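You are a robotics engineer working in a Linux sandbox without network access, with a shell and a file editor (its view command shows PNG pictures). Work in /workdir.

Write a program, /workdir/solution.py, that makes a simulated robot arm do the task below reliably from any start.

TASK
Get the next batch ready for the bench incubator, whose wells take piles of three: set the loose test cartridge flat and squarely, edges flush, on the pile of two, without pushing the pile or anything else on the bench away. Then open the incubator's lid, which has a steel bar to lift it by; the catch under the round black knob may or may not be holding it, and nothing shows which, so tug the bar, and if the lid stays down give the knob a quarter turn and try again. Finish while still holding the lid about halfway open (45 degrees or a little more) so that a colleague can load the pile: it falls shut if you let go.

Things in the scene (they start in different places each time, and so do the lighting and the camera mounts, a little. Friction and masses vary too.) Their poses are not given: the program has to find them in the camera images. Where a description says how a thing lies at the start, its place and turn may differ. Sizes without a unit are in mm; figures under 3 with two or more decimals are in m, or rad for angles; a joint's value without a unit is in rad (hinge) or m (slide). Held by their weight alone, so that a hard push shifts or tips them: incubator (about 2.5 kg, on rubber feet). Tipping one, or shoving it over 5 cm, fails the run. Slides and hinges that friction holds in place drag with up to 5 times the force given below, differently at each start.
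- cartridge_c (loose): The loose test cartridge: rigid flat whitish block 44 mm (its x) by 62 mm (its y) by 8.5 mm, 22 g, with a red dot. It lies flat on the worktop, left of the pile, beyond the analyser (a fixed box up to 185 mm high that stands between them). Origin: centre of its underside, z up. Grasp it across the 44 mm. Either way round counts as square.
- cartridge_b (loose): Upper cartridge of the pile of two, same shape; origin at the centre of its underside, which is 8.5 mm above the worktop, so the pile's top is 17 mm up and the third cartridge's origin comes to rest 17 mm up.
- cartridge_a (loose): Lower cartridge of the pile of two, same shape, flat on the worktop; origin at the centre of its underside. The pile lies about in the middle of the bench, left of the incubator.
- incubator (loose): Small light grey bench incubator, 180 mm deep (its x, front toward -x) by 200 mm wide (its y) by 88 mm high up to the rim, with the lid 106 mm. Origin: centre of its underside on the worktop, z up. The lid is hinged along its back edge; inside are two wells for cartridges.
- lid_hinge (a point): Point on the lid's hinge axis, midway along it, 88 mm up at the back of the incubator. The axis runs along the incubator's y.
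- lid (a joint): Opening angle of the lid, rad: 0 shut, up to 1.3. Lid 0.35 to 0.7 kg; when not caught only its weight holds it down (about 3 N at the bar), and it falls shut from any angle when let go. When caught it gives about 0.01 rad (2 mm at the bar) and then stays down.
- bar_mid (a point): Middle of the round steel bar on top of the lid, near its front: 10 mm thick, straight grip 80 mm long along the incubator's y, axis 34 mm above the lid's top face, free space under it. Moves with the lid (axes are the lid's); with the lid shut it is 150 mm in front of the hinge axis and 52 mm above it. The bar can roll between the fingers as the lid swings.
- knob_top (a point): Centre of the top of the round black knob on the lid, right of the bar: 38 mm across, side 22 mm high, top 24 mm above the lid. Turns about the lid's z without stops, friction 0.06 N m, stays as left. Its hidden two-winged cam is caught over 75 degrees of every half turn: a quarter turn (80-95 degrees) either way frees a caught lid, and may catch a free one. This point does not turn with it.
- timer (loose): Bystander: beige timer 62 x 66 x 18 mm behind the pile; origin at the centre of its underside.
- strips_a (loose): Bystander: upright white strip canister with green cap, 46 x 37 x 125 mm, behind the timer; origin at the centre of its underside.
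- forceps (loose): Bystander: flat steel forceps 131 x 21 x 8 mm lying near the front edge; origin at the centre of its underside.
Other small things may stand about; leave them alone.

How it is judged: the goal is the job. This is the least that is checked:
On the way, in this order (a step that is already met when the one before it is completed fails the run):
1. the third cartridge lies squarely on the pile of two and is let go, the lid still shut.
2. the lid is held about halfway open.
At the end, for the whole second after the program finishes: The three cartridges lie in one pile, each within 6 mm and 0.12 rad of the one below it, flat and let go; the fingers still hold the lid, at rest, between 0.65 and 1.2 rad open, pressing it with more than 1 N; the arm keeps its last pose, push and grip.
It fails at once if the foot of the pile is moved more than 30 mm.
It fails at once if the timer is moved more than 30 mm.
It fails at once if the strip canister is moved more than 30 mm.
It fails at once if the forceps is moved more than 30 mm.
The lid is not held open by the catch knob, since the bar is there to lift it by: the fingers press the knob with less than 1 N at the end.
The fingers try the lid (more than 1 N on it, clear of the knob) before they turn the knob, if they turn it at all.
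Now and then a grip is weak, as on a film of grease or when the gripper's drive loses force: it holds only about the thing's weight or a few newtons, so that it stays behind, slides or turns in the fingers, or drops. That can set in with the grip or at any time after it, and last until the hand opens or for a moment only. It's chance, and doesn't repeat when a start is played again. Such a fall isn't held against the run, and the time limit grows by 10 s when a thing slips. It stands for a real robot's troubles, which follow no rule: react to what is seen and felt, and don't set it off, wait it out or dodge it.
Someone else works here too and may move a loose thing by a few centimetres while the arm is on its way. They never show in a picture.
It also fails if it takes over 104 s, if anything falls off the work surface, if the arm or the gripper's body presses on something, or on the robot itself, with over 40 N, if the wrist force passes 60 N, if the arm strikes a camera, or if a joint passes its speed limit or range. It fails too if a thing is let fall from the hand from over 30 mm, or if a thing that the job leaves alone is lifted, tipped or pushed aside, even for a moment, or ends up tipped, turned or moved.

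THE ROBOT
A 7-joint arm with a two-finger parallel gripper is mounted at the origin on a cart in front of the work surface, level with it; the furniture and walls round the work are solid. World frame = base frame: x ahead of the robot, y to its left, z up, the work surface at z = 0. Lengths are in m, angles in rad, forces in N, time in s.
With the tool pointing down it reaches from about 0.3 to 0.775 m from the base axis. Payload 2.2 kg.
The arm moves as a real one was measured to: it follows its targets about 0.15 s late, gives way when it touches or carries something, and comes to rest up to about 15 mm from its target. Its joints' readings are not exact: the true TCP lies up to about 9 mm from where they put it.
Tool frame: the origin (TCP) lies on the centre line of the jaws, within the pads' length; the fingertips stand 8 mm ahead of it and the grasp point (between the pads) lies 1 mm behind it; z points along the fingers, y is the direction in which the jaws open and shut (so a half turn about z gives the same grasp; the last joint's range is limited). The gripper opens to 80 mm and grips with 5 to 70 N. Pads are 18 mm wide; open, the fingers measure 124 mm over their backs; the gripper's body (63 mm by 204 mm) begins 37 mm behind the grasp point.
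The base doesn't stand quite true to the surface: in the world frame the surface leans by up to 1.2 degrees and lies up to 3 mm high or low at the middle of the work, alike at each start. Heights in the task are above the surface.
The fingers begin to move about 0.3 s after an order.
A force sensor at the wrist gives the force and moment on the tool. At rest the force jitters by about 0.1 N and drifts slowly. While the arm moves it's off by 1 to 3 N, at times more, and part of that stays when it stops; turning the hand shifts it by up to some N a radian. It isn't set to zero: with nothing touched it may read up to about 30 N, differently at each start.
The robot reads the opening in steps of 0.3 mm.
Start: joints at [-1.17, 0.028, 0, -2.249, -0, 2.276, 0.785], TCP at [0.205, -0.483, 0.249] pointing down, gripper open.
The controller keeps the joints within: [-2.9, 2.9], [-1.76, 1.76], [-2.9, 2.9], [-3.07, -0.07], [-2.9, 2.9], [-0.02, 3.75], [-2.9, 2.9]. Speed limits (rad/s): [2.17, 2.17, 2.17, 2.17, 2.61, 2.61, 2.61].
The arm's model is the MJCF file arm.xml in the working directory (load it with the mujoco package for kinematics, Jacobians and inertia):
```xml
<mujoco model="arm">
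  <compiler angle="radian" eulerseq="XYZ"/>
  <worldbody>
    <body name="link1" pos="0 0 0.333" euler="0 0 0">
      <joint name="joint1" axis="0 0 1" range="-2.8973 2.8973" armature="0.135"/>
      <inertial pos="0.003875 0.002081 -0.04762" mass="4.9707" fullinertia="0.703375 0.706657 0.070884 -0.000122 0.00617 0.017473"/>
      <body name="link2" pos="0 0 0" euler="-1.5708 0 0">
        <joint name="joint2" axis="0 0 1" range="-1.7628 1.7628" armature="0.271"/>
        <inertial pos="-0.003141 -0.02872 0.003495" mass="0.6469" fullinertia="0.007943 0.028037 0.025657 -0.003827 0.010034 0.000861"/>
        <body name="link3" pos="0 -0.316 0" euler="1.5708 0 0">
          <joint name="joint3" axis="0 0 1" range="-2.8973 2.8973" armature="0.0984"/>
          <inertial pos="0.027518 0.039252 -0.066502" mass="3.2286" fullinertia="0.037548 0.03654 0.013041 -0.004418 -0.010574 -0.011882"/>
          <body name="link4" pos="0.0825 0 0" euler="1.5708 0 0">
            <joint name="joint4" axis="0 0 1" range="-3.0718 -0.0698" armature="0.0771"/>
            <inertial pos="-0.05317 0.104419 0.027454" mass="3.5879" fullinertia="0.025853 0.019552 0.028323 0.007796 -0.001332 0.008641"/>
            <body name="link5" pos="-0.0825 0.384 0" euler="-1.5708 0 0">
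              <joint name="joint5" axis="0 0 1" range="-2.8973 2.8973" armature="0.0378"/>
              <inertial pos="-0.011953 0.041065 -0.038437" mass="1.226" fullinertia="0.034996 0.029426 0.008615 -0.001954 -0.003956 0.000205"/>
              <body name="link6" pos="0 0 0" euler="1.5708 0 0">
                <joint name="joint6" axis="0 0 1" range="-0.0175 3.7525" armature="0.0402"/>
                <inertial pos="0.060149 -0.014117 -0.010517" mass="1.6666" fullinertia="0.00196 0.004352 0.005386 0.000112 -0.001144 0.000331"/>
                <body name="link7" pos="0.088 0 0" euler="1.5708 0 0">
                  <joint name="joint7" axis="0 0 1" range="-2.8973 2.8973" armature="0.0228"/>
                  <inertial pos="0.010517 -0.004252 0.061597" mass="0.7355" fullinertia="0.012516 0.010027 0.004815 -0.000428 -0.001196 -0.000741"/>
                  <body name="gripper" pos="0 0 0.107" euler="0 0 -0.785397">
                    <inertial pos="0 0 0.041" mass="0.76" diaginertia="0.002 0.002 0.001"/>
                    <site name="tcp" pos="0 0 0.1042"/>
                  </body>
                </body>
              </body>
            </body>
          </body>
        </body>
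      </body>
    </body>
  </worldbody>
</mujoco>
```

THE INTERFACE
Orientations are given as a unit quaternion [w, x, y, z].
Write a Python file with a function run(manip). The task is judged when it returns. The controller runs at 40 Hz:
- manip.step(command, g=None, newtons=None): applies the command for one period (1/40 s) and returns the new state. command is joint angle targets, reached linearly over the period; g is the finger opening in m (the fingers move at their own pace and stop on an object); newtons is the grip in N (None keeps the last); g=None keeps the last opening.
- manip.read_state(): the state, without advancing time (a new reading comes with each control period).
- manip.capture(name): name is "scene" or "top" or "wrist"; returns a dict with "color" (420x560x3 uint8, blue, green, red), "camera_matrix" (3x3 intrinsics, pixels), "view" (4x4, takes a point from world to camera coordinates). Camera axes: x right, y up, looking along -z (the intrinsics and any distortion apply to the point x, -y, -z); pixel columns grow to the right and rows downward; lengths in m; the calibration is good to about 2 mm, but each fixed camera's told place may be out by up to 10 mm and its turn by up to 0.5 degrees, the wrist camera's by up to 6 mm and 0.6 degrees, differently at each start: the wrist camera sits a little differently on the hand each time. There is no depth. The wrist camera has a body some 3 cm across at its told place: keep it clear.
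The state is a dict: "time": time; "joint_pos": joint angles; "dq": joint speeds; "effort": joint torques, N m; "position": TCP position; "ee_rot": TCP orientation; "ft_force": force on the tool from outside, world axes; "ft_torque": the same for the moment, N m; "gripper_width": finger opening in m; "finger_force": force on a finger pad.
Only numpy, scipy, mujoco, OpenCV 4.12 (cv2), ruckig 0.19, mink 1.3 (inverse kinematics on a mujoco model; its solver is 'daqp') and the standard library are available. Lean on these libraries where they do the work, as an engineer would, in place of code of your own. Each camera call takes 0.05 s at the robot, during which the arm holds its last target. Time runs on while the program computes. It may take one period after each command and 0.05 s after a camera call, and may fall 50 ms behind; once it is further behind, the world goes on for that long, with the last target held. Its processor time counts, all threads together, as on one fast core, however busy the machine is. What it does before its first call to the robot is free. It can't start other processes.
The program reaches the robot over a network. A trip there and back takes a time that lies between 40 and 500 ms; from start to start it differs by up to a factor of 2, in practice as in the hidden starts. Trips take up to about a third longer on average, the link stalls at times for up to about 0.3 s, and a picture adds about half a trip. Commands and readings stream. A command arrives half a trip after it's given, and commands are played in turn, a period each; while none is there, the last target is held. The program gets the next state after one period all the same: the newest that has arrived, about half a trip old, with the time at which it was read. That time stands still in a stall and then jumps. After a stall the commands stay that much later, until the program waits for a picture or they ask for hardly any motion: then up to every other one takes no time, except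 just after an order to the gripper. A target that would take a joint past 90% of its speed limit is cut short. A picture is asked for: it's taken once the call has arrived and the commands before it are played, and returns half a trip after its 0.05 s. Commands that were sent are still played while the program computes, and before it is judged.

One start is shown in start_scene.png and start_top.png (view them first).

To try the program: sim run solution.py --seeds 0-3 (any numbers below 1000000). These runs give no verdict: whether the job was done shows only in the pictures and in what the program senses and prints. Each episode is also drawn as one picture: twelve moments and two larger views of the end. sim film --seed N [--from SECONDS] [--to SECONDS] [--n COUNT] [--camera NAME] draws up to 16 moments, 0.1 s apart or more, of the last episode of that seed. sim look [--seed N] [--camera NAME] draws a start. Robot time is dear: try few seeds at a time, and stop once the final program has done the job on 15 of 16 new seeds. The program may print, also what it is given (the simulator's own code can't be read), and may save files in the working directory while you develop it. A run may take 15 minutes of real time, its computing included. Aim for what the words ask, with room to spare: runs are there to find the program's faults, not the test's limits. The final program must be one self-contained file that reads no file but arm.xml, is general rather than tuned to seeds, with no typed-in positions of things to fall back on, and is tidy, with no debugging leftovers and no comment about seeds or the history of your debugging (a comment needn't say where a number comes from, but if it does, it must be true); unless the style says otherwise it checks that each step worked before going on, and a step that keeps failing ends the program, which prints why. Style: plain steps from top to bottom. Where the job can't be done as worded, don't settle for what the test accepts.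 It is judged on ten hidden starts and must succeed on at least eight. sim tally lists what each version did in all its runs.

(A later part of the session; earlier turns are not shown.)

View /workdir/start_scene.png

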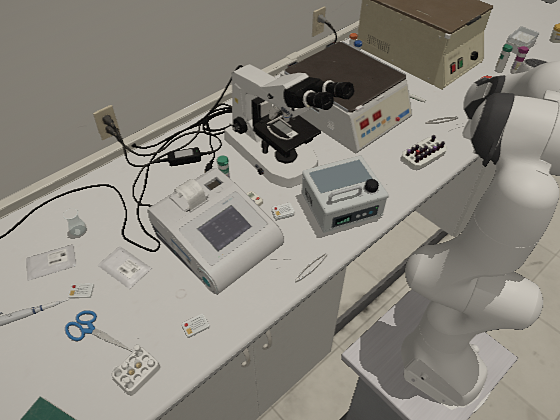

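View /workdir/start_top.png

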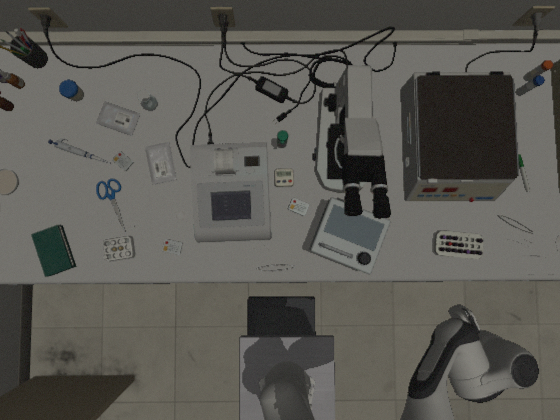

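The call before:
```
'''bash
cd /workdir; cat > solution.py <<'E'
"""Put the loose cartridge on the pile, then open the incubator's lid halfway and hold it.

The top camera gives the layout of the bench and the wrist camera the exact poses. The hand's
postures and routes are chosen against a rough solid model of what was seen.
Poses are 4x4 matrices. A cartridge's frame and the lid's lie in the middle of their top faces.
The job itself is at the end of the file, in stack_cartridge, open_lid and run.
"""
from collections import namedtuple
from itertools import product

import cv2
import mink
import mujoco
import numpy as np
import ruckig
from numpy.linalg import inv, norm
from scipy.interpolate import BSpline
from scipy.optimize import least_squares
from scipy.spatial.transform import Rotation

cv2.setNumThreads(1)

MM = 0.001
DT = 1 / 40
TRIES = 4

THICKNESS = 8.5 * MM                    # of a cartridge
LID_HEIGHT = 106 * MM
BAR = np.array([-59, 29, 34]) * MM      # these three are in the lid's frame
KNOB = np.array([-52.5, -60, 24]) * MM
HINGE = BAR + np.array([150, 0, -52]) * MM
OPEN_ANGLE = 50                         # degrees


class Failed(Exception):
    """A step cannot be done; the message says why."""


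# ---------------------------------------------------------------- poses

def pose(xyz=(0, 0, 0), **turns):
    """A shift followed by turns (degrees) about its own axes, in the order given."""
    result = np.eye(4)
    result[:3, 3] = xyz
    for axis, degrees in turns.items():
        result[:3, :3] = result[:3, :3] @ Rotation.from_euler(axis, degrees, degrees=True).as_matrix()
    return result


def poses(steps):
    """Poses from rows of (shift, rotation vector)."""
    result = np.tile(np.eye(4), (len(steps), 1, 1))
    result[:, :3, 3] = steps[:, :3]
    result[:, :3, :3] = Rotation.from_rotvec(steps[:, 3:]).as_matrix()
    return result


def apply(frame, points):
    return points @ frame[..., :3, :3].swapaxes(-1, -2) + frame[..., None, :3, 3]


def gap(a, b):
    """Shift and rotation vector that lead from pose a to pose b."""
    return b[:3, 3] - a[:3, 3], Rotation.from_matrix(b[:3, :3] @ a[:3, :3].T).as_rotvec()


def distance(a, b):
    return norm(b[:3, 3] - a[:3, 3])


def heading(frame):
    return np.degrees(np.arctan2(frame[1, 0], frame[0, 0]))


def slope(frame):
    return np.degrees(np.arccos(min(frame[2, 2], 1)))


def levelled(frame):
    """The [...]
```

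```text
[ 2.467 -1.267 -1.481] [-0.004  0.7    0.639] 0.03953372799999988
[ 1.328  4.201 -2.031] [-0.001  0.7    0.212] 0.035874396000000086
[ 3.346 -1.388 -3.282] [ 0.003  0.7   -0.478] 0.031480178000000025
[-1.342  0.006 -0.694] [-0.002  0.7    0.278] 0.030014444999999945
[-4.874 -1.838 -5.747] [ 0.002  0.7   -0.291] 0.028666598999999904
[-1.824  0.476 -7.809] [-0.003  0.7    0.466] 0.02744366399999998
[-0.968 -1.511  1.204] [-0.002  0.7    0.336] 0.029965037999999833
[-1.136  2.029 -1.523] [-0.002  0.7    0.241] 0.02623051300000001
[-0.831 -2.386 -1.298] [-0.     0.7   -0.003] 0.026432774999999964
[ 0.222  1.519 -1.408] [ 0.003  0.7   -0.48 ] 0.027928021999999997
[ 2.857  4.157 -5.907] [-0.003  0.7    0.411] 0.026353713
[ 3.55  -2.085 -4.36 ] [ 0.003  0.7   -0.446] 0.02684482399999988
[-2.91   0.448  0.425] [-0.001  0.7    0.137] 0.026897787000000006
[-0.94  -3.232 -0.12 ] [ 0.002  0.7   -0.265] 0.029517420999999988
0 ('loos', 0.494, 0.396, 10) ('pile', 0.426, 0.012, 0) ('lid', 0.49, -0.242, -32) ('anal', 0.592, 0.18, 0) ('micr', 0.534, -0.19, 0) ('cani', 0.696, -0.006, 0) 0.25
1 ('loos', 0.544, 0.444, 10) ('pile', 0.442, 0.04, 10) ('lid', 0.516, -0.181, -8) ('anal', 0.58, 0.19, 0) ('micr', 0.524, -0.178, 0) ('cani', 0.718, 0.002, 0) 0.22
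2 ('loos', 0.458, 0.412, 30) ('pile', 0.558, -0.048, -20) ('lid', 0.504, -0.234, -24) ('anal', 0.594, 0.182, 0) ('micr', 0.536, -0.19, 0) 0.22
3 ('loos', 0.51, 0.434, 50) ('pile', 0.452, -0.122, -20) ('lid', 0.478, -0.356, -18) ('anal', 0.586, 0.17, 0) ('micr', 0.532, -0.198, 0) ('cani', 0.708, -0.008, 0) 0.2
4 ('loos', 0.392, 0.466, 50) ('pile', 0.526, -0.09, -30) ('lid', 0.502, -0.278, -18) ('anal', 0.586, 0.178, 0) ('micr', 0.528, -0.188, 0) ('cani', 0.706, -0.03, 0) 0.2
5 ('loos', 0.57, 0.408, 10) ('pile', 0.48, -0.024, 0) ('lid', 0.496, -0.215, -30) ('anal', 0.58, 0.182, 0) ('micr', 0.52, -0.184, 0) ('cani', 0.75, -0.008, 0) 0.2
6 ('loos', 0.54, 0.358, 30) ('pile', 0.504, -0.068, 0) ('lid', 0.529, -0.245, -8) ('anal', 0.586, 0.176, 0) ('micr', 0.534, -0.192, 0) ('cani', 0.7, -0.048, 0) 0.2
7 ('loos', 0.384, 0.36, 0) ('pile', 0.558, -0.034, 30) ('lid', 0.52, -0.211, -27) ('anal', 0.588, 0.178, 0) ('micr', 0.532, -0.19, 0) ('cani', 0.722, -0.016, 0) 0.21
8 ('loos', 0.548, 0.48, 30) ('pile', 0.45, 0.024, 20) ('lid', 0.545, -0.24, -11) ('anal', 0.598, 0.182, 0) ('micr', 0.542, -0.186, 0) ('cani', 0.754, 0.008, 0) 0.23
9 ('loos', 0.44, 0.432, 30) ('pile', 0.528, -0.016, 0) ('lid', 0.471, -0.204, -11) ('anal', 0.586, 0.174, 0) ('micr', 0.53, -0.194, 0) ('cani', 0.714, -0.02, 0) 0.24
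10 ('loos', 0.404, 0.326, 30) ('pile', 0.562, -0.072, 0) ('lid', 0.468, -0.283, -21) ('anal', 0.586, 0.182, 0) ('micr', 0.53, -0.188, 0) 0.24
11 ('loos', 0.398, 0.426, 30) ('pile', 0.404, -0.048, -40) ('lid', 0.441, -0.255, -35) ('anal', 0.574, 0.178, 0) ('micr', 0.52, -0.19, 0) ('cani', 0.724, -0.022, 0) 0.2
12 ('loos', 0.402, 0.314, 20) ('pile', 0.536, -0.018, -10) ('lid', 0.455, -0.209, -24) ('anal', 0.588, 0.186, 0) ('micr', 0.528, -0.184, 0) ('cani', 0.752, -0.024, 0) 0.2
13 ('loos', 0.556, 0.438, 0) ('pile', 0.558, -0.028, -30) ('lid', 0.506, -0.229, -27) ('anal', 0.594, 0.184, 0) ('micr', 0.538, -0.186, 0) ('cani', 0.758, -0.01, 0) 0.2
14 ('loos', 0.466, 0.402, 30) ('pile', 0.584, -0.046, 0) ('lid', 0.513, -0.271, -35) ('anal', 0.596, 0.18, 0) ('micr', 0.544, -0.188, 0) ('cani', 0.76, 0.002, 0) 0.2
15 ('loos', 0.46, 0.368, 10) ('pile', 0.482, -0.07, -20) ('lid', 0.489, -0.251, -18) ('anal', 0.592, 0.178, 0) ('micr', 0.536, -0.188, 0) ('cani', 0.728, -0.016, 0) 0.21
16 ('loos', 0.428, 0.424, 50) ('pile', 0.434, -0.128, -30) ('lid', 0.498, -0.332, -22) ('anal', 0.592, 0.182, 0) ('micr', 0.532, -0.184, 0) ('cani', 0.74, -0.024, 0) 0.2
17 ('loos', 0.42, 0.33, 0) ('pile', 0.65, -0.12, -10) ('lid', 0.451, -0.229, -8) ('anal', 0.592, 0.18, 0) ('micr', 0.536, -0.182, 0) ('cani', 0.726, -0.024, 0) 0.2
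18 ('loos', 0.504, 0.422, 30) ('pile', 0.462, -0.06, 0) ('lid', 0.486, -0.319, -35) ('anal', 0.594, 0.182, 0) ('micr', 0.538, -0.182, 0) ('cani', 0.738, -0.024, 0) 0.2
19 ('loos', 0.392, 0.33, 20) ('pile', 0.584, -0.038, 0) ('lid', 0.498, -0.187, -21) ('anal', 0.594, 0.18, 0) ('micr', 0.536, -0.19, 0) ('cani', 0.752, -0.03, 0) 0.21
20 ('loos', 0.528, 0.422, -10) ('pile', 0.61, -0.07, -10) ('lid', 0.478, -0.295, -24) ('anal', 0.594, 0.182, 0) ('micr', 0.632, -0.518, 0) ('cani', 0.762, 0.002, 0) 0.2
21 ('loos', 0.562, 0.366, 30) ('pile', 0.47, -0.106, 20) ('lid', 0.49, -0.362, -21) ('anal', 0.594, 0.182, 0) ('micr', 0.538, -0.18, 0) ('cani', 0.732, -0.024, 0) 0.2
22 ('loos', 0.384, 0.324, 0) ('pile', 0.578, -0.146, 10) ('lid', 0.489, -0.317, -22) ('anal', 0.594, 0.182, 0) ('micr', 0.538, -0.184, 0) ('cani', 0.728, 0.002, 0) 0.2
23 ('loos', 0.392, 0.46, 40) ('pile', 0.44, -0.01, 0) ('lid', 0.492, -0.335, -24) ('anal', 0.594, 0.178, 0) ('micr', 0.538, -0.19, 0) ('cani', 0.76, -0.022, 0) 0.22
24 ('loos', 0.424, 0.368, 30) ('pile', 0.564, -0.058, 10) ('lid', 0.546, -0.223, -5) ('anal', 0.594, 0.18, 0) ('micr', 0.536, -0.184, 0) ('cani', 0.776, -0.012, 0) 0.19
25 ('loos', 0.514, 0.364, 40) ('pile', 0.424, -0.024, 20) ('lid', 0.514, -0.257, -3) ('anal', 0.592, 0.182, 0) ('micr', 0.534, -0.184, 0) ('cani', 0.758, 0.0, 0) 0.2
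26 ('loos', 0.546, 0.462, 20) ('pile', 0.482, -0.026, -10) ('lid', 0.464, -0.268, -38) ('anal', 0.594, 0.18, 0) ('micr', 0.536, -0.186, 0) ('cani', 0.744, -0.018, 0) 0.2
27 ('loos', 0.378, 0.336, 20) ('pile', 0.516, -0.072, -30) ('lid', 0.442, -0.258, -13) ('anal', 0.592, 0.178, 0) ('micr', 0.532, -0.188, 0) ('cani', 0.744, -0.04, 0) 0.2
28 ('loos', 0.4, 0.388, 50) ('pile', 0.476, -0.062, -10) ('lid', 0.442, -0.33, -16) ('anal', 0.594, 0.182, 0) ('micr', 0.536, -0.184, 0) ('cani', 0.714, 0.004, 0) 0.2
29 ('loos', 0.458, 0.424, 20) ('pile', 0.432, 0.008, -10) ('lid', 0.525, -0.214, 0) ('anal', 0.594, 0.18, 0) ('micr', 0.538, -0.184, 0) ('cani', 0.694, -0.05, 0) 0.22
30 ('loos', 0.478, 0.362, 10) ('pile', 0.438, -0.132, -20) ('lid', 0.469, -0.343, -16) ('anal', 0.594, 0.182, 0) ('micr', 0.538, -0.184, 0) ('cani', 0.744, -0.03, 0) 0.2
31 ('loos', 0.388, 0.48, 30) ('pile', 0.486, -0.022, 10) ('lid', 0.457, -0.288, -27) ('anal', 0.592, 0.184, 0) ('micr', 0.53, -0.178, 0) ('cani', 0.704, -0.048, 0) 0.23
32 ('loos', 0.5, 0.432, 40) ('pile', 0.448, -0.084, 10) ('lid', 0.461, -0.307, -30) ('anal', 0.592, 0.182, 0) ('micr', 0.534, -0.182, 0) ('cani', 0.78, -0.02, 0) 0.2
33 ('loos', 0.486, 0.43, 0) ('pile', 0.548, -0.114, -30) ('lid', 0.45, -0.321, -27) ('anal', 0.596, 0.182, 0) ('micr', 0.54, -0.182, 0) ('cani', 0.742, -0.01, 0) 0.2
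34 ('loos', 0.406, 0.366, 0) ('pile', 0.482, -0.058, -10) ('lid', 0.46, -0.218, -13) ('anal', 0.592, 0.18, 0) ('micr', 0.534, -0.186, 0) ('cani', 0.71, -0.046, 0) 0.2
35 ('loos', 0.54, 0.47, 30) ('pile', 0.444, -0.054, 0) ('lid', 0.478, -0.241, -21) ('anal', 0.594, 0.18, 0) ('micr', 0.54, -0.188, 0) ('cani', 0.748, -0.034, 0) 0.2
36 ('loos', 0.404, 0.44, 30) ('pile', 0.608, -0.04, -10) ('lid', 0.498, -0.295, -26) ('anal', 0.596, 0.182, 0) ('micr', 0.54, -0.186, 0) ('cani', 0.714, -0.04, 0) 0.19
37 ('loos', 0.474, 0.392, 10) ('pile', 0.492, -0.07, -10) ('lid', 0.461, -0.315, -30) ('anal', 0.596, 0.18, 0) ('micr', 0.538, -0.186, 0) ('cani', 0.748, -0.014, 0) 0.2
38 ('loos', 0.418, 0.314, 20) ('pile', 0.41, 0.108, 0) ('lid', 0.54, -0.248, -8) ('anal', 0.594, 0.182, 0) ('micr', 0.538, -0.182, 0) ('cani', 0.734, -0.036, 0) 0.22
39 ('loos', 0.416, 0.316, -10) ('pile', 0.5, -0.126, 20) ('lid', 0.474, -0.333, -34) ('anal', 0.592, 0.182, 0) ('micr', 0.536, -0.18, 0) ('cani', 0.72, -0.024, 0) 0.2
40 ('loos', 0.52, 0.432, -10) ('pile', 0.486, -0.116, 20) ('lid', 0.481, -0.293, -10) ('anal', 0.592, 0.18, 0) ('micr', 0.532, -0.188, 0) ('cani', 0.742, -0.006, 0) 0.19
41 ('loos', 0.466, 0.444, 10) ('pile', 0.596, -0.03, 20) ('lid', 0.473, -0.303, -14) ('anal', 0.592, 0.184, 0) ('micr', 0.532, -0.182, 0) ('cani', 0.744, -0.02, 0) 0.2
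42 ('loos', 0.446, 0.384, 10) ('pile', 0.578, -0.116, 10) ('lid', 0.501, -0.31, -27) ('anal', 0.594, 0.182, 0) ('micr', 0.534, -0.186, 0) ('cani', 0.776, -0.008, 0) 0.2
43 ('loos', 0.502, 0.432, 30) ('pile', 0.426, 0.062, 0) ('lid', 0.508, -0.228, 2) ('anal', 0.592, 0.18, 0) ('micr', 0.536, -0.19, 0) ('cani', 0.74, -0.036, 0) 0.22
44 ('loos', 0.552, 0.466, 20) ('pile', 0.504, -0.018, -10) ('lid', 0.537, -0.245, -16) ('anal', 0.594, 0.18, 0) ('micr', 0.538, -0.188, 0) ('cani', 0.75, -0.026, 0) 0.22
45 ('loos', 0.604, 0.378, -10) ('pile', 0.48, -0.066, 0) ('lid', 0.511, -0.281, -29) ('anal', 0.596, 0.182, 0) ('micr', 0.54, -0.184, 0) ('cani', 0.734, -0.036, 0) 0.2
46 ('loos', 0.44, 0.4, 0) ('pile', 0.54, -0.098, 20) ('lid', 0.491, -0.291, -18) ('anal', 0.592, 0.18, 0) ('micr', 0.63, -0.52, 0) ('cani', 0.75, -0.022, 0) 0.18
47 ('loos', 0.436, 0.352, 30) ('pile', 0.456, -0.122, 10) ('lid', 0.45, -0.327, -27) ('anal', 0.594, 0.18, 0) ('micr', 0.536, -0.188, 0) ('cani', 0.714, -0.02, 0) 0.21
48 ('loos', 0.436, 0.384, -20) ('pile', 0.42, 0.116, 40) ('lid', 0.458, -0.298, -18) ('anal', 0.592, 0.184, 0) ('micr', 0.532, -0.182, 0) ('cani', 0.754, -0.014, 0) 0.22
49 ('loos', 0.552, 0.394, -10) ('pile', 0.47, -0.034, 0) ('lid', 0.53, -0.231, 2) ('anal', 0.594, 0.182, 0) ('micr', 0.54, -0.184, 0) ('cani', 0.702, -0.04, 0) 0.23
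50 ('loos', 0.42, 0.424, 40) ('pile', 0.616, -0.116, -10) ('lid', 0.47, -0.344, -19) ('anal', 0.594, 0.184, 0) ('micr', 0.536, -0.18, 0) ('cani', 0.742, 0.004, 0) 0.2
51 ('loos', 0.418, 0.348, 10) ('pile', 0.442, -0.054, -10) ('lid', 0.505, -0.229, -3) ('anal', 0.594, 0.182, 0) ('micr', 0.538, -0.186, 0) ('cani', 0.764, -0.036, 0) 0.2
52 ('loos', 0.382, 0.332, -10) ('pile', 0.544, -0.102, -10) ('lid', 0.466, -0.295, -21) ('anal', 0.704, -0.254, 0) ('micr', 0.534, -0.188, 0) 0.19
53 ('loos', 0.478, 0.37, 0) ('pile', 0.648, -0.042, -20) ('lid', 0.501, -0.313, -30) ('anal', 0.592, 0.182, 0) ('micr', 0.53, -0.182, 0) ('cani', 0.744, -0.018, 0) 0.19
54 ('loos', 0.47, 0.412, -30) ('pile', 0.442, 0.006, -10) ('lid', 0.468, -0.18, -21) ('anal', 0.592, 0.184, 0) ('micr', 0.534, -0.18, 0) ('cani', 0.776, -0.012, 0) 0.22
55 ('loos', 0.432, 0.318, 10) ('pile', 0.466, -0.07, -30) ('lid', 0.509, -0.319, -30) ('anal', 0.596, 0.182, 0) ('micr', 0.538, -0.186, 0) ('cani', 0.736, -0.018, 0) 0.19
56 ('loos', 0.566, 0.442, -10) ('pile', 0.45, 0.006, -20) ('lid', 0.462, -0.27, -10) ('anal', 0.594, 0.184, 0) ('micr', 0.538, -0.182, 0) ('cani', 0.766, -0.012, 0) 0.22
57 ('loos', 0.414, 0.432, 50) ('pile', 0.498, -0.008, -20) ('lid', 0.51, -0.203, -6) ('anal', 0.592, 0.18, 0) ('micr', 0.532, -0.184, 0) ('cani', 0.718, -0.046, 0) 0.23
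58 ('loos', 0.416, 0.266, -20) ('pile', 0.434, 0.032, 30) ('lid', 0.468, -0.347, -34) ('anal', 0.592, 0.18, 0) ('micr', 0.534, -0.186, 0) ('cani', 0.734, -0.008, 0) 0.22
59 ('loos', 0.412, 0.302, 10) ('pile', 0.562, -0.07, -10) ('lid', 0.479, -0.305, -19) ('anal', 0.594, 0.178, 0) ('micr', 0.538, -0.188, 0) ('cani', 0.75, -0.028, 0) 0.19
60 ('loos', 0.404, 0.342, 20) ('pile', 0.432, -0.052, 10) ('lid', 0.468, -0.249, -19) ('anal', 0.592, 0.178, 0) ('micr', 0.534, -0.19, 0) ('cani', 0.762, 0.002, 0) 0.19
61 ('loos', 0.422, 0.348, 50) ('pile', 0.54, -0.106, -10) ('lid', 0.449, -0.293, -29) ('anal', 0.594, 0.18, 0) ('micr', 0.534, -0.19, 0) ('cani', 0.744, -0.038, 0) 0.19
62 ('loos', 0.426, 0.394, 60) ('pile', 0.454, 0.058, -10) ('lid', 0.465, -0.277, -22) ('anal', 0.596, 0.186, 0) ('micr', 0.542, -0.176, 0) ('cani', 0.756, -0.008, 0) 0.23
63 ('loos', 0.596, 0.368, 0) ('pile', 0.566, -0.14, 10) ('lid', 0.452, -0.354, -24) ('anal', 0.592, 0.184, 0) ('micr', 0.532, -0.18, 0) ('cani', 0.73, -0.016, 0) 0.19
64 ('loos', 0.44, 0.35, 30) ('pile', 0.54, -0.126, -40) ('lid', 0.455, -0.278, -27) ('anal', 0.594, 0.184, 0) ('micr', 0.536, -0.182, 0) ('cani', 0.712, -0.03, 0) 0.19
65 ('loos', 0.604, 0.408, 30) ('pile', 0.56, -0.014, 30) ('lid', 0.448, -0.319, -22) ('anal', 0.706, -0.25, 0) ('micr', 0.54, -0.184, 0) 0.22
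66 ('loos', 0.464, 0.394, 20) ('pile', 0.526, -0.064, -20) ('lid', 0.459, -0.236, -10) ('anal', 0.592, 0.18, 0) ('micr', 0.532, -0.188, 0) ('cani', 0.77, -0.006, 0) 0.2
67 ('loos', 0.386, 0.318, 30) ('pile', 0.454, -0.014, -10) ('lid', 0.519, -0.206, -5) ('anal', 0.596, 0.184, 0) ('micr', 0.542, -0.182, 0) ('cani', 0.754, -0.008, 0) 0.2
68 ('loos', 0.514, 0.396, 40) ('pile', 0.658, -0.08, 30) ('lid', 0.502, -0.205, -22) ('anal', 0.594, 0.18, 0) ('micr', 0.536, -0.188, 0) ('cani', 0.706, -0.012, 0) 0.19
69 ('loos', 0.384, 0.456, -10) ('pile', 0.51, -0.074, 10) ('lid', 0.481, -0.305, -24) ('anal', 0.592, 0.18, 0) ('micr', 0.53, -0.184, 0) ('cani', 0.71, -0.004, 0) 0.19
70 ('loos', 0.486, 0.41, 20) ('pile', 0.428, -0.048, 10) ('lid', 0.521, -0.225, -22) ('anal', 0.594, 0.182, 0) ('micr', 0.536, -0.186, 0) ('cani', 0.71, -0.026, 0) 0.19
71 ('loos', 0.504, 0.39, 40) ('pile', 0.51, -0.12, -10) ('lid', 0.454, -0.342, -30) ('anal', 0.594, 0.18, 0) ('micr', 0.538, -0.188, 0) ('cani', 0.746, -0.006, 0) 0.2
72 ('loos', 0.508, 0.408, -20) ('pile', 0.518, -0.108, 0) ('lid', 0.472, -0.299, -26) ('anal', 0.596, 0.184, 0) ('micr', 0.538, -0.18, 0) ('cani', 0.722, 0.006, 0) 0.2
73 ('loos', 0.422, 0.342, 10) ('pile', 0.446, -0.018, 20) ('lid', 0.5, -0.217, -26) ('anal', 0.594, 0.18, 0) ('micr', 0.538, -0.18, 0) ('cani', 0.754, -0.004, 0) 0.2
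```

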